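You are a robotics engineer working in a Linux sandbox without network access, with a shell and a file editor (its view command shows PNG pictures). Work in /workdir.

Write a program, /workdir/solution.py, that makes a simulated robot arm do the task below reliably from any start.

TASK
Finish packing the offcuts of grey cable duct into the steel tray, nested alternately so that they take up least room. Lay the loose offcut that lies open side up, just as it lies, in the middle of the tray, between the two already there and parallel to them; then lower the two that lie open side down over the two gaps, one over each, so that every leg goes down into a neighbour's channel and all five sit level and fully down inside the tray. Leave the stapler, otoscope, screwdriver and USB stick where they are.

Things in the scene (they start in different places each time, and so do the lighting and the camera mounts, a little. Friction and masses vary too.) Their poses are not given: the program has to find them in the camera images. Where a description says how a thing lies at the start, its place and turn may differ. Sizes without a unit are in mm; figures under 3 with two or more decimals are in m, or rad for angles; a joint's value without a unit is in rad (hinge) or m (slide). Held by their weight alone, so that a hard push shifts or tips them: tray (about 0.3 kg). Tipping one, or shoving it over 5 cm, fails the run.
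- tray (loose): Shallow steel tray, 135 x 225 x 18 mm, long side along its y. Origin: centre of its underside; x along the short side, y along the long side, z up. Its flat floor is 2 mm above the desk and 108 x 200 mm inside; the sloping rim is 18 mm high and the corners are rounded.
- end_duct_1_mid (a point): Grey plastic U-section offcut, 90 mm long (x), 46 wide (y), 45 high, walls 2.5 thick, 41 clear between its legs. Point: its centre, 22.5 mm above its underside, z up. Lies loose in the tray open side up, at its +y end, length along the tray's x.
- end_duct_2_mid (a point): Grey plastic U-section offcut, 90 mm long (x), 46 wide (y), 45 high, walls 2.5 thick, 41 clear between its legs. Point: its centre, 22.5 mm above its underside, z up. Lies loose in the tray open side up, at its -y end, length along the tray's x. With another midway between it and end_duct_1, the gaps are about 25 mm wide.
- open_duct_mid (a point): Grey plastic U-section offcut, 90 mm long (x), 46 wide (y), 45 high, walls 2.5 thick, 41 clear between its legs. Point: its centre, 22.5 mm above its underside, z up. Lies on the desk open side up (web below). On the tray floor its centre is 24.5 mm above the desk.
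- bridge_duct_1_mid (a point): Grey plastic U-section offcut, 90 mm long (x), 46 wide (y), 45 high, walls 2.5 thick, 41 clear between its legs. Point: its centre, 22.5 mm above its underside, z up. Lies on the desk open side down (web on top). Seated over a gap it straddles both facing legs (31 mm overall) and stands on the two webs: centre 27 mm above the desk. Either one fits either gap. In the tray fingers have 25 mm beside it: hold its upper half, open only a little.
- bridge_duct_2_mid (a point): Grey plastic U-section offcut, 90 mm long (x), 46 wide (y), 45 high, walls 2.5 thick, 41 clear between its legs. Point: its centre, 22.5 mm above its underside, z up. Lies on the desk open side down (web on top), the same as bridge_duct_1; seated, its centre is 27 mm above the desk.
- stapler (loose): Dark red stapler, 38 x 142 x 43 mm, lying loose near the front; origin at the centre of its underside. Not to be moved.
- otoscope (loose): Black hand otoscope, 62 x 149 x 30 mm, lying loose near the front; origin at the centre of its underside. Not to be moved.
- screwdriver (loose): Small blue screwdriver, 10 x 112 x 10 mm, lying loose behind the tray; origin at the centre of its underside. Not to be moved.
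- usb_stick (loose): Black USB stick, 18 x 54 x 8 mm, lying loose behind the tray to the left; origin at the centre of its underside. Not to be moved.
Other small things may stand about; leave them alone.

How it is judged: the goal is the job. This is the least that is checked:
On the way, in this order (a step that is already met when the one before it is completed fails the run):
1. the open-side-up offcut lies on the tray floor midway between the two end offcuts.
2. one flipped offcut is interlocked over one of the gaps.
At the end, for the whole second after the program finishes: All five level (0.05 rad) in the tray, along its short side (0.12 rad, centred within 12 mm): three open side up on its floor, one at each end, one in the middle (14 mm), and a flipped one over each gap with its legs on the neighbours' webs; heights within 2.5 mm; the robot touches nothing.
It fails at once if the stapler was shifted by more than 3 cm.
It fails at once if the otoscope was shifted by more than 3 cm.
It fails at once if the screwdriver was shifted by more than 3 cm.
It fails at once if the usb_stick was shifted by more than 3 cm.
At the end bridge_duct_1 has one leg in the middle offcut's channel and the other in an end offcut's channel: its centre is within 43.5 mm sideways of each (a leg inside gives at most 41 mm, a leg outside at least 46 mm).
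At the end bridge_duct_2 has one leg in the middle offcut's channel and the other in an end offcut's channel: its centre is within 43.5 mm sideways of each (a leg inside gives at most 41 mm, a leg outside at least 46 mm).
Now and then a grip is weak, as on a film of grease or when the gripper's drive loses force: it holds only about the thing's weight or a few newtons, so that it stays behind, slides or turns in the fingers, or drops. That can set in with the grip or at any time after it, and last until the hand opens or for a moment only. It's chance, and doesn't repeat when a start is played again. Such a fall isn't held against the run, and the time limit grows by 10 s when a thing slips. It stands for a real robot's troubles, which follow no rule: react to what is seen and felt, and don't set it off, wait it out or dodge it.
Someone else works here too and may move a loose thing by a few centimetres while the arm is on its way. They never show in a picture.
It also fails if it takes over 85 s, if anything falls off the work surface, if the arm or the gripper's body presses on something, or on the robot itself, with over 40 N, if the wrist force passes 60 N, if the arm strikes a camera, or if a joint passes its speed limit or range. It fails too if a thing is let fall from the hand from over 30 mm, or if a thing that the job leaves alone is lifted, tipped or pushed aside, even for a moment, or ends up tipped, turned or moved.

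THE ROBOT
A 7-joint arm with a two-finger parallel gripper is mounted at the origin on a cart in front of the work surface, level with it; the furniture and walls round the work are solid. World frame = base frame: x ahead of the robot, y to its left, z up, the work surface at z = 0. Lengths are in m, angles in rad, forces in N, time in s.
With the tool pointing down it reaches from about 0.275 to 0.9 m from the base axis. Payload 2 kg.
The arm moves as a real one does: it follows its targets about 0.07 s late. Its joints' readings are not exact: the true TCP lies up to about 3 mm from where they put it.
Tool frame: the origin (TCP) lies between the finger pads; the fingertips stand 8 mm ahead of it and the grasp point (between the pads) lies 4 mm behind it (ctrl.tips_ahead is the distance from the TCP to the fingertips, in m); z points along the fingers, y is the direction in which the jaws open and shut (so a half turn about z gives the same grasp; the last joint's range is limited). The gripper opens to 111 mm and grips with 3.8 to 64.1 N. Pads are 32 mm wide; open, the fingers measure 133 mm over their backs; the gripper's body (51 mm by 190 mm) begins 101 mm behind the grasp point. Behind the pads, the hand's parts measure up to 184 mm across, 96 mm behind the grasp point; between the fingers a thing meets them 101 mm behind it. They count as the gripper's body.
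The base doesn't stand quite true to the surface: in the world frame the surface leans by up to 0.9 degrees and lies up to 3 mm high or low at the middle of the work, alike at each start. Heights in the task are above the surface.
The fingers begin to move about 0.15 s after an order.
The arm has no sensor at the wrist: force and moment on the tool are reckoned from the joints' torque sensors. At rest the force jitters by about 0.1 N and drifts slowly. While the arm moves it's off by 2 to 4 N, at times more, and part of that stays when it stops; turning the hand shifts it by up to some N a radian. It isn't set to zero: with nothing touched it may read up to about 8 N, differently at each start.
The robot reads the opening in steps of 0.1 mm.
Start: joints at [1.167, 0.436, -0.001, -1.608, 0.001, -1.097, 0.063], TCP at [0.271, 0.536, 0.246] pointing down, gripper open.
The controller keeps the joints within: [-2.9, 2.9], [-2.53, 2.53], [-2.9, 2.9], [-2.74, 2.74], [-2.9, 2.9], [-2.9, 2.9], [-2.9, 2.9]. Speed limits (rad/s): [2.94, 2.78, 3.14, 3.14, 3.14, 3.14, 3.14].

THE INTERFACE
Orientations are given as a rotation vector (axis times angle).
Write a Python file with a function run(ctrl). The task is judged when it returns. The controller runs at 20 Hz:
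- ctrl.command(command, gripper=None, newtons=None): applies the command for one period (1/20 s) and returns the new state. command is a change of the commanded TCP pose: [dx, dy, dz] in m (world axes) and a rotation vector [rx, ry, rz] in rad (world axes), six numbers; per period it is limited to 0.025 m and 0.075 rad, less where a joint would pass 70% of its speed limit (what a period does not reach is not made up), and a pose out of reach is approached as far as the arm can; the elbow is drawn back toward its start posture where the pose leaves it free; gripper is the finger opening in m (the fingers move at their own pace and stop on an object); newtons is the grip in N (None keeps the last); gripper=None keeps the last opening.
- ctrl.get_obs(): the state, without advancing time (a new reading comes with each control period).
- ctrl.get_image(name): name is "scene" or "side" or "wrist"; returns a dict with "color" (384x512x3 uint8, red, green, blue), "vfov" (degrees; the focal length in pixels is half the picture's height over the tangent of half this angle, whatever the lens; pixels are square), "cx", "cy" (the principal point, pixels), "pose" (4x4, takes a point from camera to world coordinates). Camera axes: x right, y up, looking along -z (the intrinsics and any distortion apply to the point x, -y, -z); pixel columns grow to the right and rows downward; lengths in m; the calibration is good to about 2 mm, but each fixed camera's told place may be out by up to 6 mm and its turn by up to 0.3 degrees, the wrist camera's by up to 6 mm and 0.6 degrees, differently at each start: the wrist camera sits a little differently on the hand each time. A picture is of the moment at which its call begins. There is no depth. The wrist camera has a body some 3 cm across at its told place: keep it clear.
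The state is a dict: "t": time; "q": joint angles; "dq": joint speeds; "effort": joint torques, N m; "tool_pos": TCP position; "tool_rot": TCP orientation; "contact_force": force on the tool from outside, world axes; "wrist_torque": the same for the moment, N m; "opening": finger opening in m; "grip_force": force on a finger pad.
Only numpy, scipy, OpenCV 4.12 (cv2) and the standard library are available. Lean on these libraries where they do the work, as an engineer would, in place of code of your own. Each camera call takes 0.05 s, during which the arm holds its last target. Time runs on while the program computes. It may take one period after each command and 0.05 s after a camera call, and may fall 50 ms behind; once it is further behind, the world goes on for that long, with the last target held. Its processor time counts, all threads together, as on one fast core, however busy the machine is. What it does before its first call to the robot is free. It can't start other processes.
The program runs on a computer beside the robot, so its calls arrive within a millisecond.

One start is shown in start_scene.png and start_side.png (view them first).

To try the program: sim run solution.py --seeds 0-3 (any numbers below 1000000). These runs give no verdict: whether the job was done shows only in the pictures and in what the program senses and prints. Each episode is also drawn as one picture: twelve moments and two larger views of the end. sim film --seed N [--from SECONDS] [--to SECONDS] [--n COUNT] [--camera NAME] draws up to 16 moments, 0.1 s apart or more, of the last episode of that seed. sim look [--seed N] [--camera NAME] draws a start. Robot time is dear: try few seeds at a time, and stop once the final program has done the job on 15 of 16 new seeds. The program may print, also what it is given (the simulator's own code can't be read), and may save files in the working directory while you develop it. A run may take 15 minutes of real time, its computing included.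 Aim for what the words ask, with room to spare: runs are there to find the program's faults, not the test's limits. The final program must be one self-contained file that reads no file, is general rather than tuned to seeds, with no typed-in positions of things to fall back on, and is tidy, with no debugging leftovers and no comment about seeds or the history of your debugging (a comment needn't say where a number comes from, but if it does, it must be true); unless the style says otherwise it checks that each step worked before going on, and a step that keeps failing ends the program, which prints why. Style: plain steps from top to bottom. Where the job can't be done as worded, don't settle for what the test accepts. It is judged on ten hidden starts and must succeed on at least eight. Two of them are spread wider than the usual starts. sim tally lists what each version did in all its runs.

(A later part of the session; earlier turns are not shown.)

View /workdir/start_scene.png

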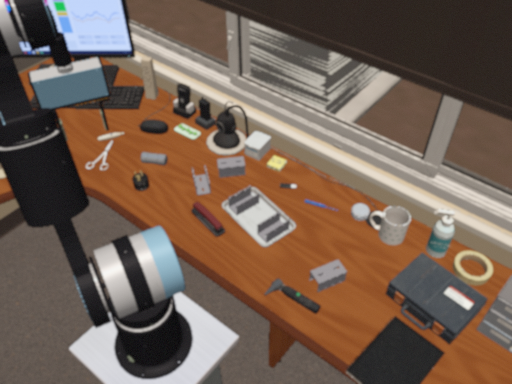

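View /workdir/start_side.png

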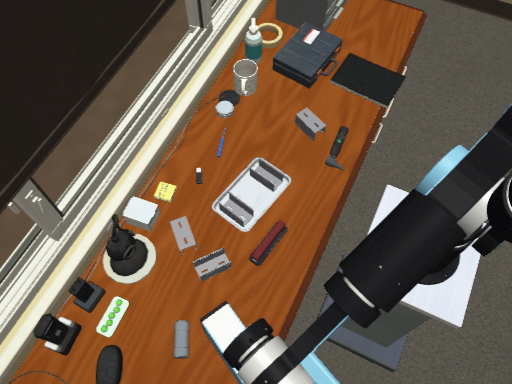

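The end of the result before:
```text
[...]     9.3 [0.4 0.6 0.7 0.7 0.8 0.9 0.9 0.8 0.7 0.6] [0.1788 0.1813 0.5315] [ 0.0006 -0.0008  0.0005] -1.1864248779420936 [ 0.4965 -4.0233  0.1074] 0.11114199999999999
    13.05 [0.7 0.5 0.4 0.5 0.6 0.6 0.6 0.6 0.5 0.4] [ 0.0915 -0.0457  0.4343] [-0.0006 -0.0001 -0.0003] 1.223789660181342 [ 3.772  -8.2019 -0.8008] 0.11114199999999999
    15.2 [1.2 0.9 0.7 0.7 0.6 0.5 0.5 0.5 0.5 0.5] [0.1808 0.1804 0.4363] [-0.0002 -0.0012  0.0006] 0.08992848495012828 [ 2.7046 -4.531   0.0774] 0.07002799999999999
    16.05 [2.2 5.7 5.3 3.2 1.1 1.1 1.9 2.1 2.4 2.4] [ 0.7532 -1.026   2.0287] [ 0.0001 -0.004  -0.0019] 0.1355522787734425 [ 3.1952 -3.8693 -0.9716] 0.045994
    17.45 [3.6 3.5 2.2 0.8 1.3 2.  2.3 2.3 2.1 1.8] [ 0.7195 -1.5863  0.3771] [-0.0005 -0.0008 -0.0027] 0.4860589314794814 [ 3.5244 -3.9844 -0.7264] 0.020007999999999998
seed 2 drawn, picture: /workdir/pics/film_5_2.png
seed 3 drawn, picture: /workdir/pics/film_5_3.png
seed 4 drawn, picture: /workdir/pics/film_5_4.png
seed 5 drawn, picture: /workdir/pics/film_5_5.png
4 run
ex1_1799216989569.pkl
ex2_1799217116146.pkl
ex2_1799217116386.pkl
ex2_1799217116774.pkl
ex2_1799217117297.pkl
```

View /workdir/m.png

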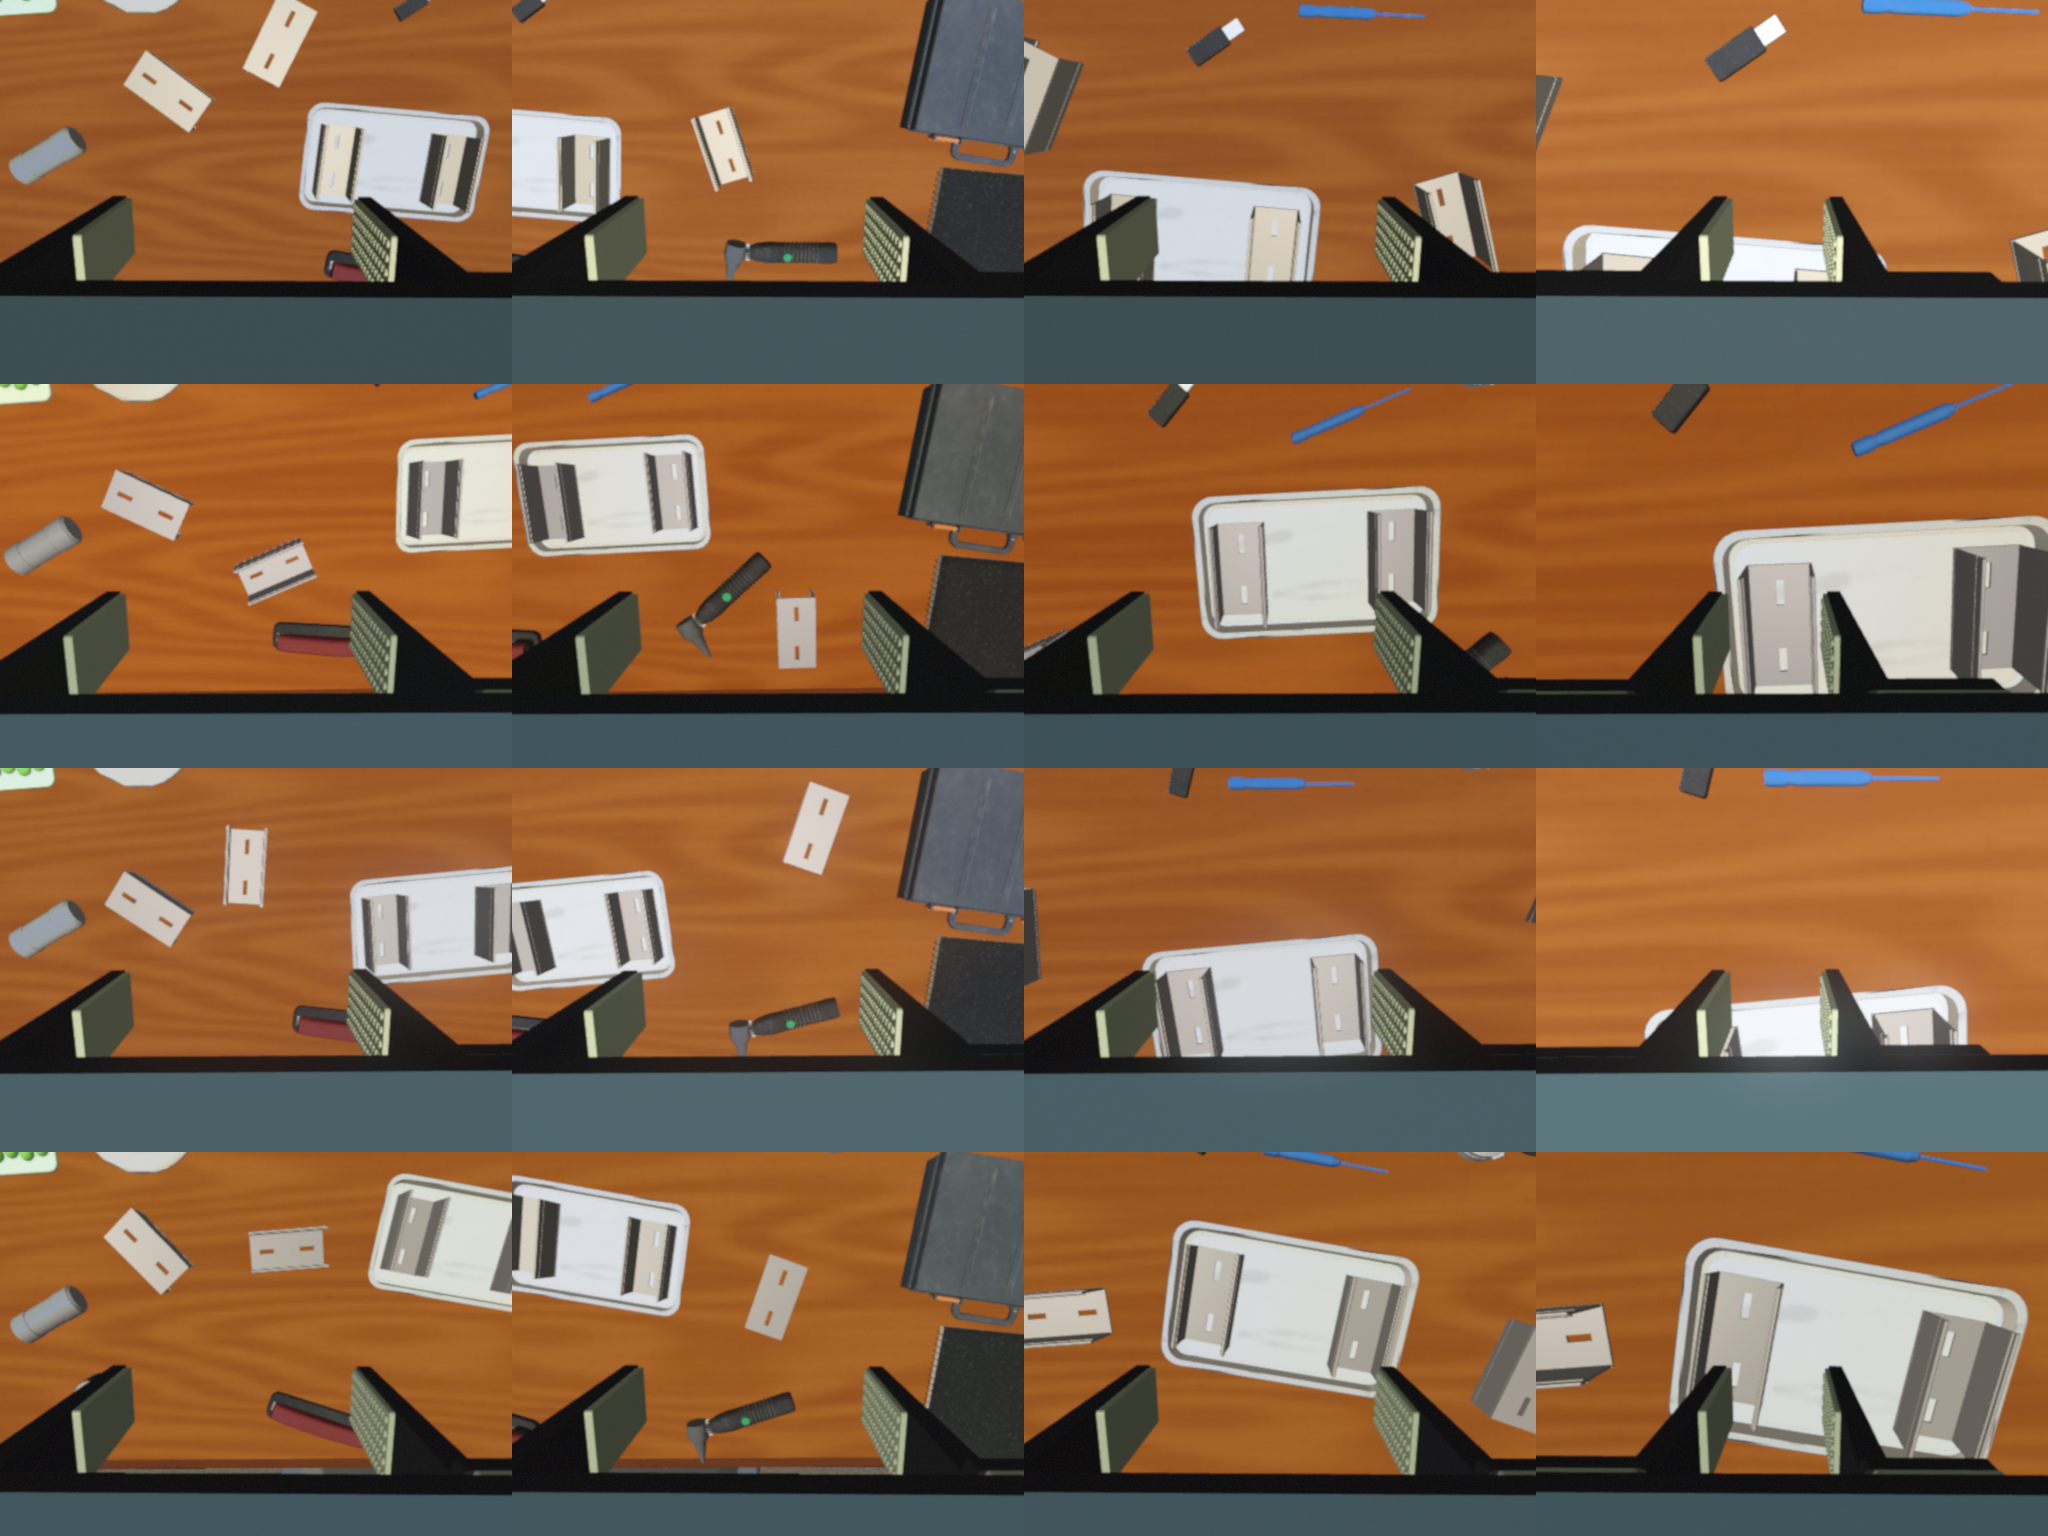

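```bash
cd /workdir; python3 -c "
import cv2,numpy as np,pickle,glob
F=[pickle.load(open(f,'rb')) for f in sorted(glob.glob('data/ex2*'))]
def z(a,s=2): return cv2.resize(a[1]['color'][:330,:,::-1],None,fx=s,fy=s,interpolation=cv2.INTER_CUBIC)
cv2.imwrite('m.png',np.vstack([np.hstack([z(F[3][9]),z(F[1][11])]),np.hstack([z(F[0][7]),z(F[2][11])])]))
cv2.imwrite('m2.png',np.vstack([cv2.resize(F[0][i][1]['color'][180:330,:,::-1],None,fx=4,fy=4,interpolation=cv2.INTER_CUBIC) for i in (3,11)]))"
```

View /workdir/m.png

View /workdir/m2.png

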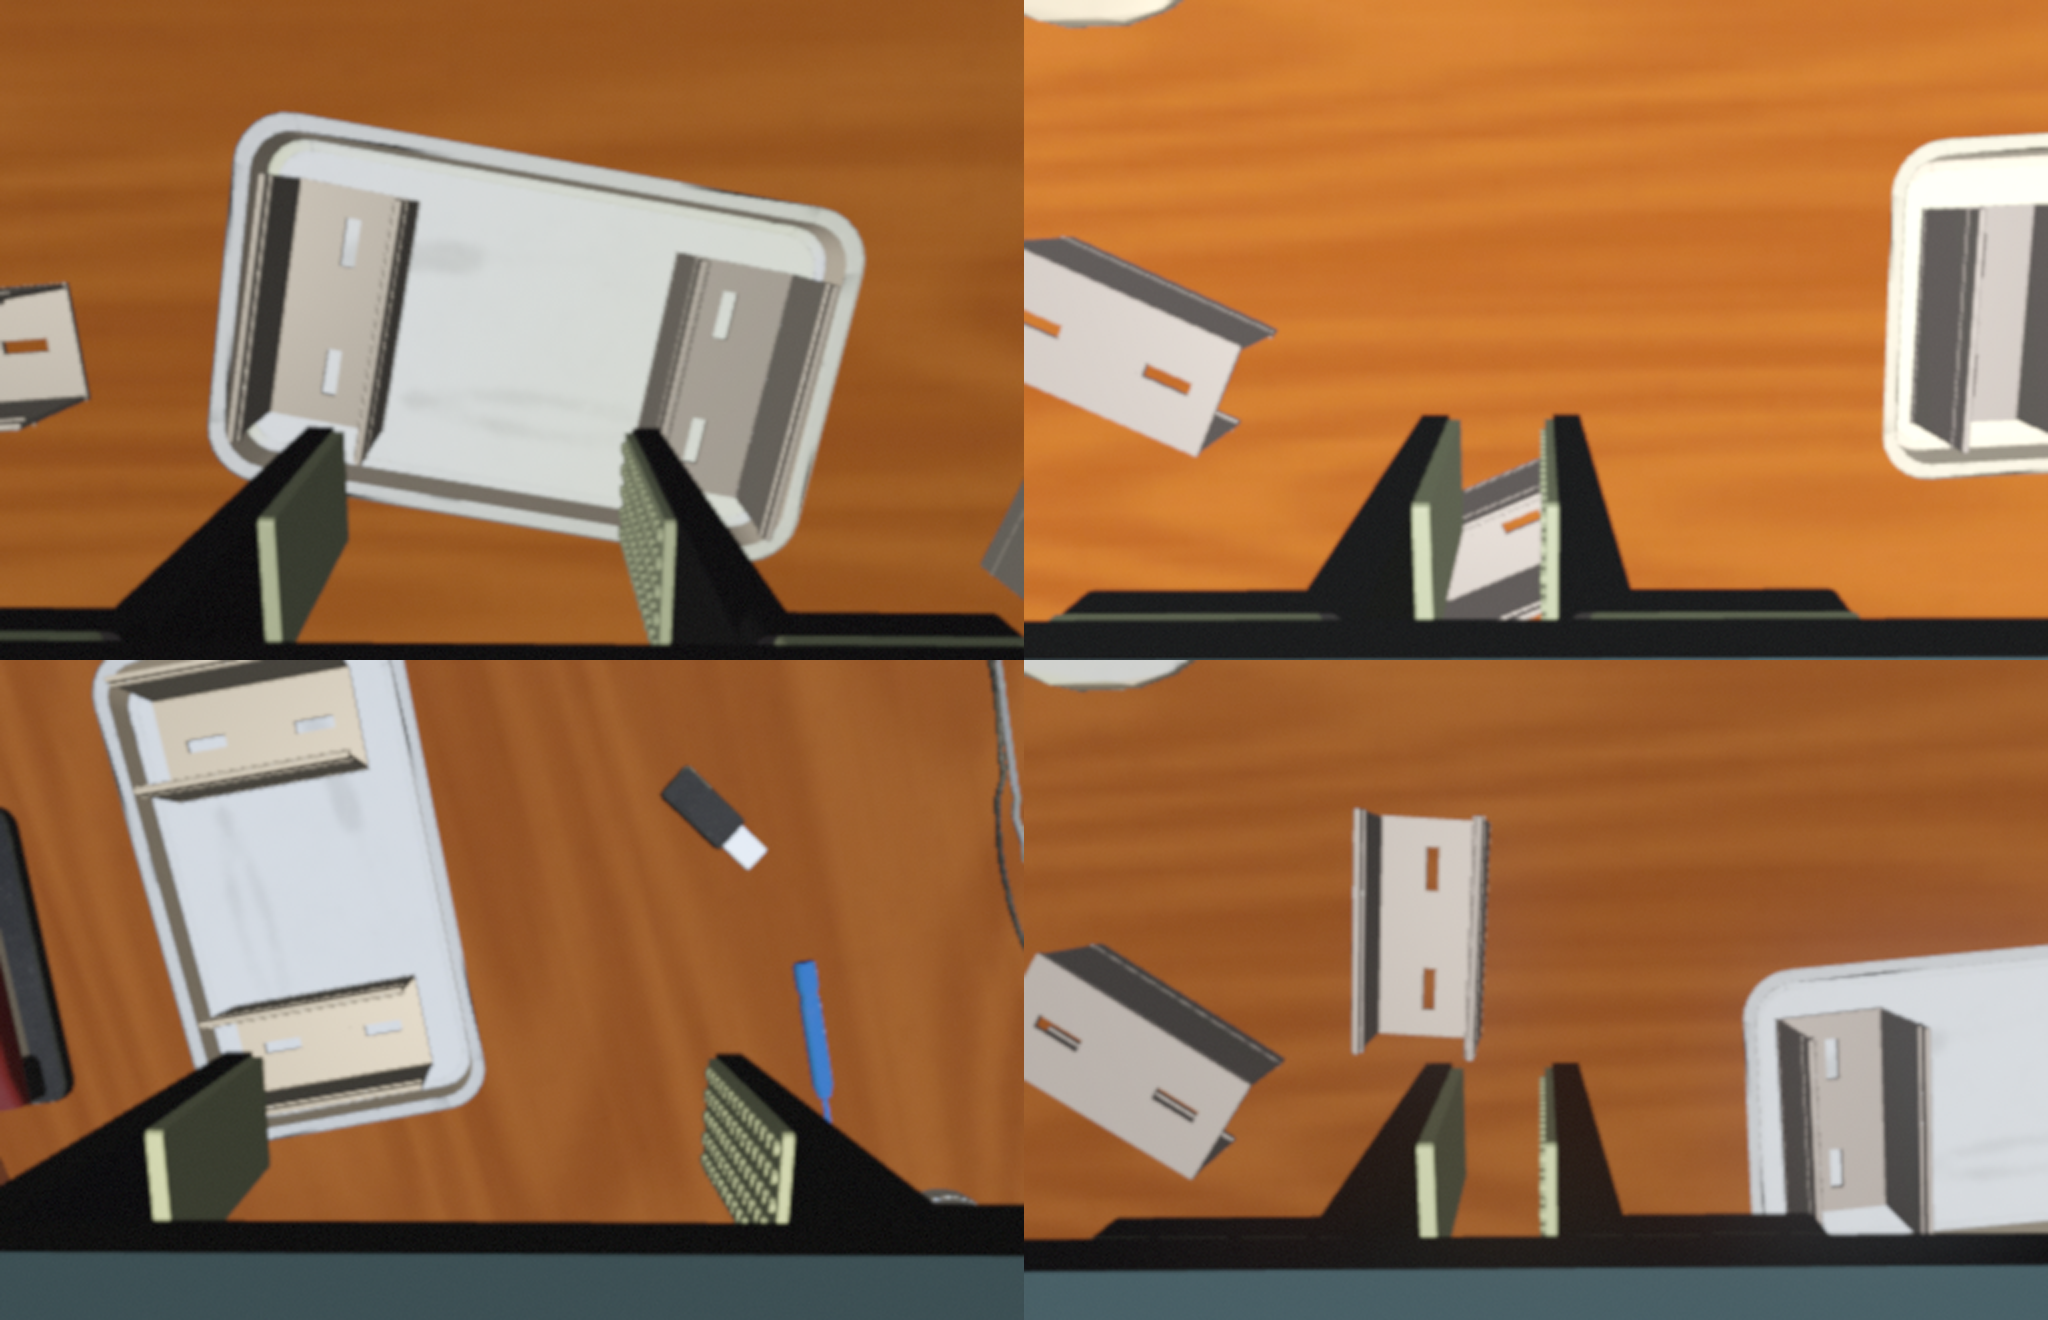

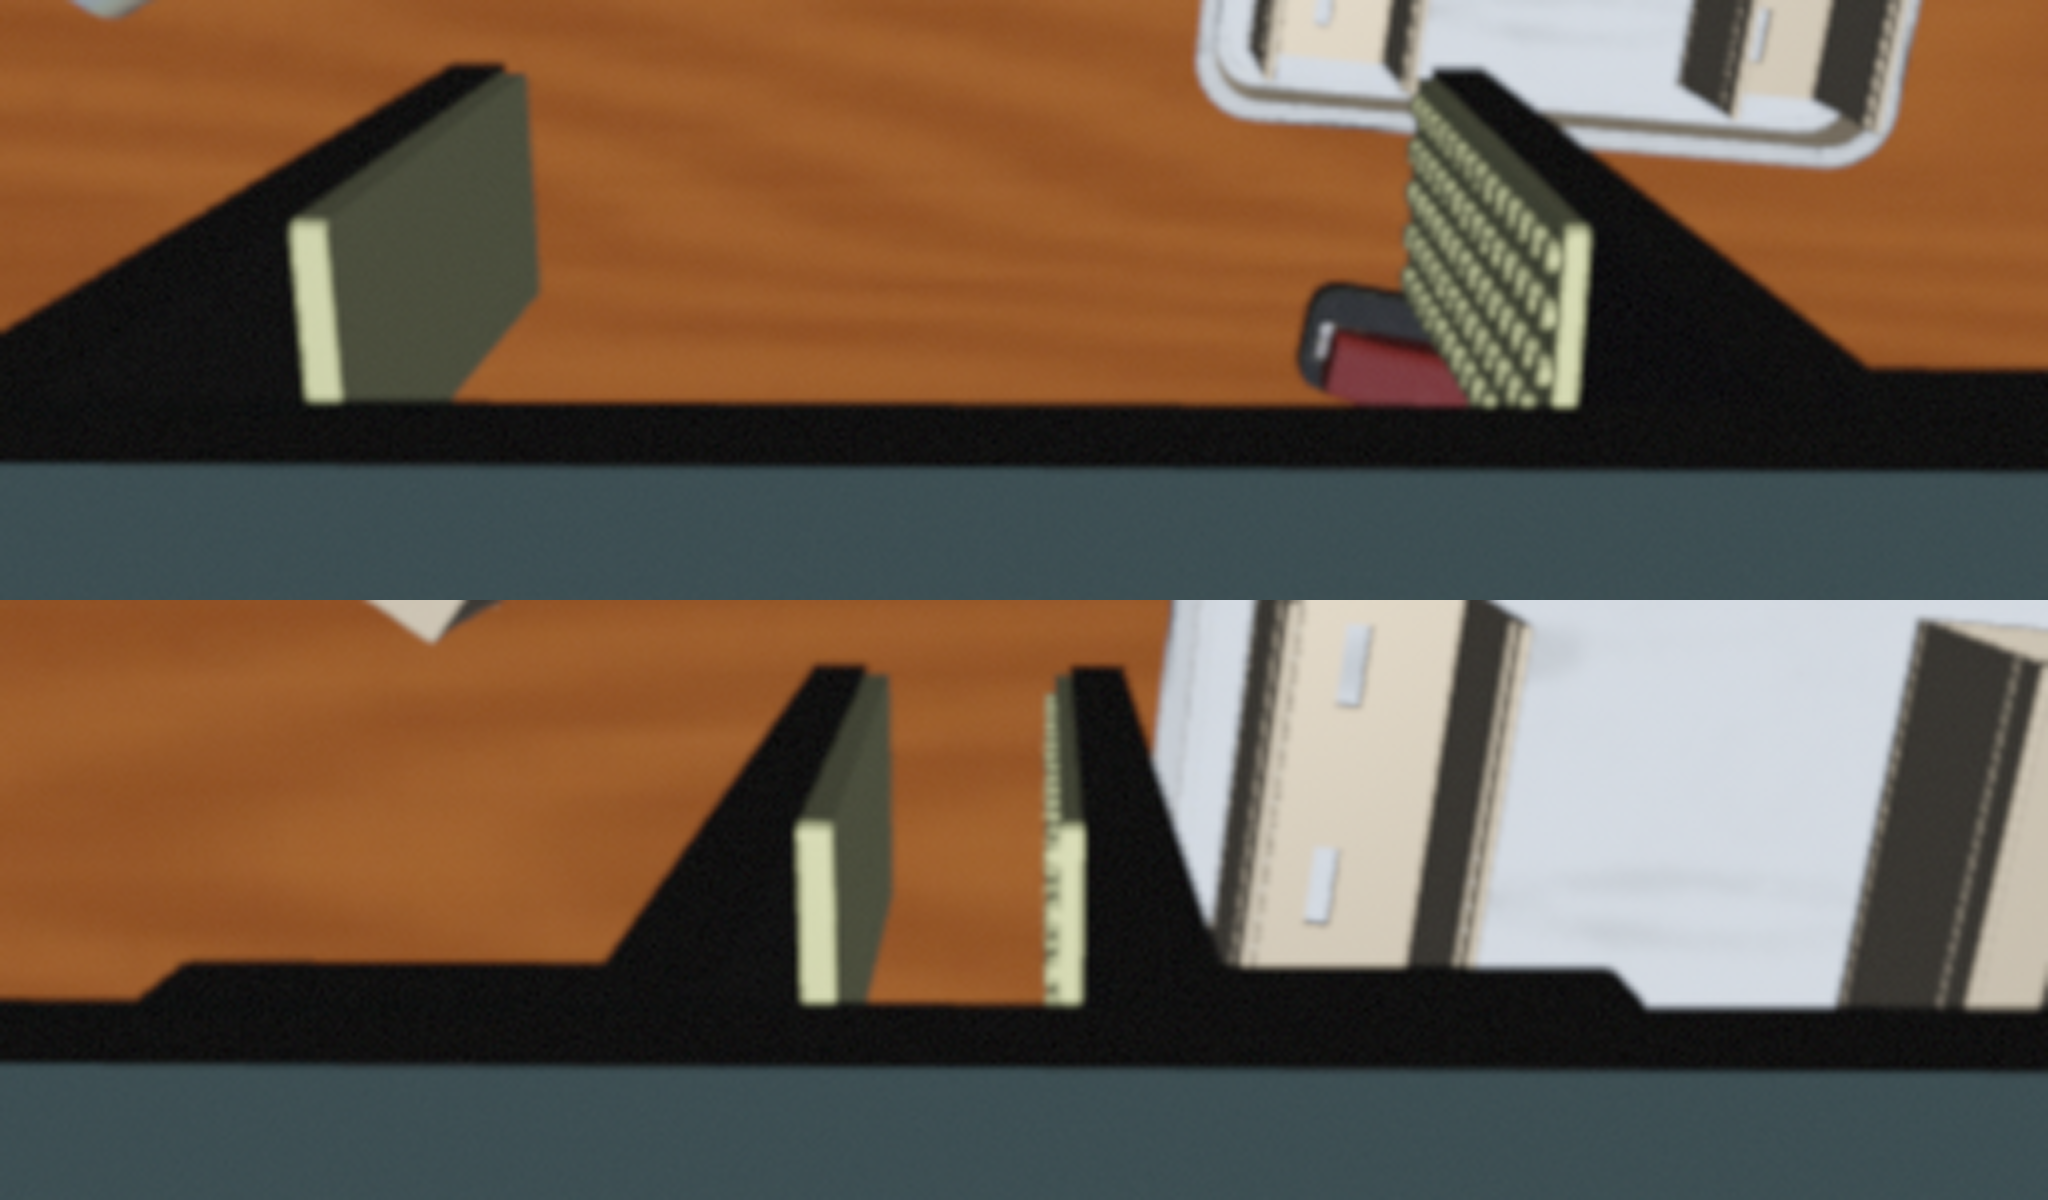

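```bash
cd /workdir; cat > vis.py <<'E'
import itertools
import cv2
import numpy as np
from scipy.optimize import least_squares
from scipy.spatial.transform import Rotation

cv2.setNumThreads(1)
LENGTH, WIDTH, HEIGHT, WALL = 0.090, 0.046, 0.045, 0.0025
BINS = 12

def pose(xyz=(0, 0, 0), yaw=0.0, pitch=0.0, roll=0.0):
    T = np.eye(4)
    T[:3, :3] = Rotation.from_euler("ZYX", [yaw, pitch, roll]).as_matrix()
    T[:3, 3] = xyz
    return T

def apply(T, points):
    return points @ T[:3, :3].T + T[:3, 3]

def yaw_of(T):
    return np.arctan2(T[1, 0], T[0, 0])

def ring(corners):
    return list(zip(corners, corners[1:] + corners[:1]))

class Model:
    def __init__(self, lines, boxes=(), spacing=0.005):
        points, tangents = [], []
        for a, b in np.array(lines, float):
            length = np.linalg.norm(b - a)
            n = max(1, round(length / spacing))
            points += [a + (b - a) * (i + 0.5) / n for i in range(n)]
            tangents += [(b - a) / length] * n
        self.points, self.tangents = np.array(points), np.array(tangents)
        self.boxes = np.array(boxes, float).reshape(-1, 2, 3)

def duct_model():
    x, y, z = LENGTH / 2, WIDTH / 2, HEIGHT / 2
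    yi, zi = y - WALL, WALL - z
    lines = []
    for s in (-1, 1):
        lines += [((-x, s * y, -z), (x, s * y, -z)), ((-x, s * yi, zi), (x, s * yi, zi)),
                  ((-x, s * y, z), (x, s * y, z)), ((-x, s * yi, z), (x, s * yi, z)),
                  ((s * x, -y, -z), (s * x, y, -z))]
        lines += [((s * x, t * y, -z), (s * x, t * y, z)) for t in (-1, 1)]
        lines += [((s * x, t * yi, zi), (s * x, t * yi, z)) for t in (-1, 1)]
        for h in (-z,zi):
            lines += ring([(s * a, b, h) for a, b in ((.0145, -.0025), (.0305, -.0025), (.0305, .0025), (.0145, .0025))])
    return Model(lines, [((-x, -y, -z), (x, y, zi)), ((-x, -y, -z), (x, -yi, z)), ((-x, yi, -z), (x, y, z))])

def tray_model(r=0.022):
    outline = []
    for k, (sx, sy) in enumerate(((1, 1), (-1, 1), (-1, -1), (1, -1))):
        for a in np.linspace(k, k + 1, 5) * np.pi / 2:
            outline.append((sx * (0.0675 - r) + r * np.cos(a), sy * (0.1125 - r) + r * np.sin(a), 0.018))
    return Model(ring(outline), spacing=0.006)

DUCT, TRAY = duct_model(), tray_model()

class View:
    def __init__(self, image, camera, blockers=()):
        self.rgb = image["color"]
        self.camera, self.eye = camera, camera[:3, 3]
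        self.blockers = list(blockers)
        self.f = self.rgb.shape[0] / 2 / np.tan(np.radians(image["vfov"]) / 2)
        self.centre = np.array([image["cx"], image["cy"]])
        self.size = np.array(self.rgb.shape[1::-1])
        smooth = cv2.GaussianBlur(self.rgb.astype(np.float32), (0, 0), 0.6)
        self.gx, self.gy = (cv2.Sobel(smooth, -1, d, 1 - d, scale=1 / 8) for d in (1, 0))
        self.edges = cv2.Canny((8 * self.gx).astype(np.int16), (8 * self.gy).astype(np.int16), 28, 50, L2gradient=True) > 0
        gx, gy = self.gx[self.edges], self.gy[self.edges]
        across = 0.5 * np.arctan2(2 * (gx * gy).sum(1), (gx * gx - gy * gy).sum(1))
        rows, cols = np.nonzero(self.edges)
        self.distance = []
        for k in range(BINS):
            alike = np.abs(np.cos(across - k * np.pi / BINS)) > np.cos(0.3)
            blank = np.ones(self.edges.shape, np.uint8)
            blank[rows[alike], cols[alike]] = 0
            self.distance.append(cv2.distanceTransform(blank, cv2.DIST_L2, 3))
        self.distance = np.array(self.distance)

    def project(self, points):
        c = (points - self.eye) @ self.camera[:3, :3]
        return self.centre + self.f * c[..., :2] * (-1, 1) / c[..., 2:]

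    def at_height(self, pixel, z):
        u, v = (np.array(pixel) - self.centre) / self.f
        ray = self.camera[:3, :3] @ (u, -v, -1)
        return self.eye + ray * (z - self.eye[2]) / ray[2]

    def hidden(self, points, T, boxes):
        inverse = np.linalg.inv(T)
        start = apply(inverse, points)
        ray = apply(inverse, self.eye) - start + 1e-9
        t = (boxes[:, :, None] + np.array([1e-4, -1e-4])[:, None, None] - start) / ray
        near, far = t.min(1).max(-1), t.max(1).min(-1)
        return ((near < far) & (far > 0) & (near < 1)).any(0)

    def outline(self, model, T, others=()):
        points = apply(T, model.points)
        uv = self.project(points)
        along = self.project(points + 1e-3 * model.tangents @ T[:3, :3].T) - uv
        length = np.linalg.norm(along, axis=1)
        scale = 1e-3 * self.f / np.linalg.norm(points - self.eye, axis=1)
        facing = ~self.hidden(points, T, model.boxes) & (length > 0.3 * scale)
        seen = facing & (uv > 4).all(1) & (uv < self.size - 5).all(1)
        for S, boxes in [*self.blockers, *others]:
            seen &= ~self.hidden(points, S, boxes)
        normals = along[seen, ::-1] * (1, -1) / length[seen, None]
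        return model.points[seen], normals, seen.sum() / facing.sum()

    def nearest_edges(self, uv, normals, reach):
        steps = np.arange(-reach - 0.5, reach + 0.6, 0.25)
        line = (uv[:, None] + steps[:, None] * normals[:, None]).astype(np.float32)
        gx, gy = (cv2.remap(g, line, None, cv2.INTER_CUBIC) for g in (self.gx, self.gy))
        nx, ny = normals.T[:, :, None, None]
        across = np.linalg.norm(gx * nx + gy * ny, axis=2)
        along = np.linalg.norm(gx * ny - gy * nx, axis=2)[:, 1:-1]
        mid = across[:, 1:-1]
        peak = (mid >= across[:, :-2]) & (mid > across[:, 2:]) & (mid > 4) & (mid > 2 * along)
        merit = peak * np.sqrt(mid) * np.exp(-(steps[1:-1] / reach) ** 2 * 2)
        return steps[1:-1][merit.argmax(1)], peak.any(1)

def nudged(T, step):
    S = T.copy()
    S[:3, :3] = Rotation.from_rotvec(step[3:]).as_matrix() @ T[:3, :3]
    S[:3, 3] += step[:3]
    return S

def refine(view, model, T, slack, others=(), reaches=(6, 4, 2.5, 2)):
    start, step = T, np.zeros(6)
    for reach in reaches:
        points, normals, share = view.outline(model, T, others)
        if len(points) < 15:
            return T, 0.0
        uv = view.project(apply(T, points))
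        offset, found = view.nearest_edges(uv, normals, reach)
        target = uv + offset[:, None] * normals
        def residuals(x):
            miss = ((view.project(apply(nudged(start, x), points)) - target) * normals).sum(1)
            miss = miss[found]
            return np.r_[miss / (1 + (miss / (0.3 * reach)) ** 2) ** 0.35, x / slack]
        step = least_squares(residuals, step, x_scale=slack, method="lm", max_nfev=25).x
        T = nudged(start, step)
    miss = ((view.project(apply(T, points)) - target) * normals).sum(1)
    return T, np.mean(found * np.exp(-(miss / 1.5) ** 2)) * min(1, share / 0.5)

def draw(view, items, s=3):
    im = cv2.resize(view.rgb[..., ::-1], None, fx=s, fy=s, interpolation=cv2.INTER_CUBIC)
    for model, T, others in items:
        p, n, _ = view.outline(model, T, others)
        for u in view.project(apply(T, p)):
            cv2.circle(im, tuple(np.round(((u + .5) * s - .5) * 16).astype(int)), 20, (0, 255, 0), -1, cv2.LINE_AA, 4)
    return im

def shortlist(view, model, starts, shifts, others=(), keep=3, cap=0.005):
    ranked = []
    for T in starts:
        points, normals, share = view.outline(model, T, others)
        if len(points) < 15:
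            continue
        points, normals = points[::2], normals[::2]
        bins = np.round(np.arctan2(normals[:, 1], normals[:, 0]) * BINS / np.pi).astype(int) % BINS
        uv = np.clip(view.project(apply(T, points) + shifts[:, None]) + 0.5, 0, view.size - 1).astype(int)
        limit = cap * view.f / np.linalg.norm(T[:3, 3] - view.eye)
        cost = np.minimum(view.distance[bins, uv[..., 1], uv[..., 0]] / limit, 1).mean(1)
        best = cost.argmin()
        ranked.append((1 - (1 - cost[best]) * min(1, share / 0.5), pose(shifts[best]) @ T))
    return [T for _, T in sorted(ranked, key=lambda r: r[0])[:keep]]

def grid(reach, step):
    ticks = np.arange(-round(reach / step), round(reach / step) + 1) * step
    return np.array(list(itertools.product(ticks, ticks, [0])))

def fit(view, model, starts, shifts, slack, others=(), keep=3, cap=0.005):
    fits = [refine(view, model, T, slack, others) for T in shortlist(view, model, starts, shifts, others, keep, cap)]
    return max(fits, key=lambda f: f[1], default=(None, 0.0))
E
cat > t1.py <<'E'
from vis import *
import pickle,glob,time
np.set_printoptions(precision=4,suppress=True,linewidth=150)
F=[pickle.load(open(f,'rb')) for f in sorted(glob.glob('data/ex2*'))]
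def tool(o):
    T=np.eye(4);T[:3,:3]=Rotation.from_rotvec(o['tool_rot']).as_matrix();T[:3,3]=o['tool_pos'];return T
def hand(o,m=.006):
    h=o['opening']/2
    return (tool(o),np.array([((-.02-m,h-m,-.1),(.017+m,h+.014+m,.008)),((-.02-m,-h-.014-m,-.1),(.017+m,-h+m,.008)),((-.03,-.1,-.2),(.03+m,.1,-.1))]))
FLAT=np.array([.05,.05,.005,.003,.003,1])
if __name__=='__main__':
  ims=[];out=[]
  for r in F:
    print()
    for i in range(5,10):
        _,im,o=r[i]; t=time.time()
        v=View(im,im['pose'],[hand(o)]); t1=time.time()
        T,s=fit(v,TRAY,[pose((.53,0,0),y) for y in np.arange(-.4,.41,.1)],grid(.1,.008),FLAT,cap=.01)
        D=[fit(v,DUCT,[T@pose((0,y,.0245),a) for a in (-.08,0,.08)],grid(.012,.002),FLAT,keep=2) for y in (.071,-.071)]
        print(i,T[:3,3],round(yaw_of(T),3),round(s,2),*[(np.r_[(np.linalg.inv(T)@d)[:3,3]*1e3,yaw_of(d)-yaw_of(T),s].round(2)) for d,s in D if d is not None],round(t1-t,3),round(time.time()-t1,3))
        out.append((len(out)//5,i,T,s,D))
        if i==9: ims.append(draw(v,[(TRAY,T,())]+[(DUCT,d,()) for d,s in D if d is not None])[:960])
  pickle.dump(out,open('data/fits.pk','wb'))
  cv2.imwrite('m.png',np.vstack([ims[1],ims[3]]))
E
OMP_NUM_THREADS=1 python3 t1.py
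```

View /workdir/m.png

```text

5 [0.4605 0.0727 0.0017] -0.087 0.95 [-4.75 72.75 19.08 -0.02  0.71] [ -3.74 -69.97  17.86  -0.01   0.7 ] 0.345 0.539
6 [0.4609 0.0718 0.0009] -0.087 0.76 [-4.16 72.64 24.5  -0.08  0.  ] [ -2.96 -70.52  24.01  -0.01   0.45] 0.446 0.261
7 [0.4583 0.077  0.0003] -0.087 0.92 [-3.39 71.74 23.59 -0.01  0.82] [ -3.06 -70.98  23.76  -0.01   0.86] 0.041 0.782
8 [ 0.4569  0.0734 -0.0011] -0.091 0.6 [ -2.78 -75.19  25.32  -0.     0.75] 0.045 0.395
9 [ 0.4606  0.0722 -0.0012] -0.089 0.52 [-3.67 71.15 24.37 -0.01  0.25] [ -3.69 -71.61  22.49  -0.01   0.19] 0.039 0.41

5 [ 0.5259 -0.0387  0.0063] 0.049 0.94 [-3.82 70.31 26.01 -0.02  0.7 ] [  1.9  -72.96  22.39   0.     0.71] 0.287 0.562
6 [ 0.522  -0.0385 -0.0031] 0.096 0.6 [ 4.48 68.94 33.71 -0.06  0.79] [  2.31 -75.99  30.13  -0.04   0.82] 0.436 0.711
7 [ 0.5257 -0.0478  0.0048] 0.049 0.9 [-3.95 77.65 30.91 -0.01  0.84] 0.037 0.477
8 [ 0.5244 -0.0344 -0.012 ] 0.049 0.89 [ 0.1  66.42 33.88 -0.01  0.82] [  7.17 -79.74  40.02   0.01   0.75] 0.043 0.707
9 [ 0.5224 -0.0411 -0.0045] 0.095 0.61 [ 4.37 70.63 32.33 -0.06  0.81] [  2.62 -74.6   30.6   -0.04   0.85] 0.046 0.668

5 [ 0.4635  0.011  -0.0006] 0.091 0.96 [-0.4  72.05 23.24  0.02  0.71] [  1.48 -71.37  25.85   0.02   0.74] 0.036 0.661
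6 [0.4647 0.0098 0.0012] 0.091 0.65 [-0.26 71.36 22.58  0.02  0.52] [  1.32 -72.69  23.47   0.01   0.58] 0.041 0.534
7 [ 0.4636 -0.0006 -0.0017] 0.09 0.88 [ 0.21 81.84 25.58  0.03  0.72] [  1.14 -62.81  24.1    0.01   0.38] 0.038 0.563
8 [ 0.464   0.0141 -0.0031] 0.091 0.91 [  0.65 -77.32  14.45   0.02   0.83] 0.036 0.351
9 [ 0.4649  0.0092 -0.0004] 0.09 0.51 [  1.63 -75.16  24.5    0.08   0.  ] 0.039 0.231

5 [ 0.5456 -0.0159 -0.0111] -0.169 0.68 [ 0.95 76.44 32.72 -0.02  0.65] [ -1.97 -69.24  22.1   -0.01   0.68] 0.227 0.845
6 [ 0.5392 -0.0153 -0.0107] -0.199 0.68 [ 3.92 76.4  33.64  0.01  0.8 ] [  5.28 -70.1   20.91   0.02   0.78] 0.033 0.52
7 [ 0.5516 -0.0238 -0.0152] -0.17 0.94 [-0.53 78.54 27.54 -0.02  0.78] [ -4.1  -69.34  25.15  -0.02   0.31] 0.041 0.576
8 [ 0.5469 -0.0077  0.0017] -0.171 0.92 [ 0.56 73.89 19.43 -0.01  0.74] [  0.02 -71.74  15.87  -0.01   0.76] 0.038 0.523
9 [ 0.5382 -0.0155 -0.0069] -0.191 0.78 [ 5.37 76.48 30.18  0.01  0.82] [  5.74 -68.64  29.99   0.01   0.87] 0.056 0.599
```

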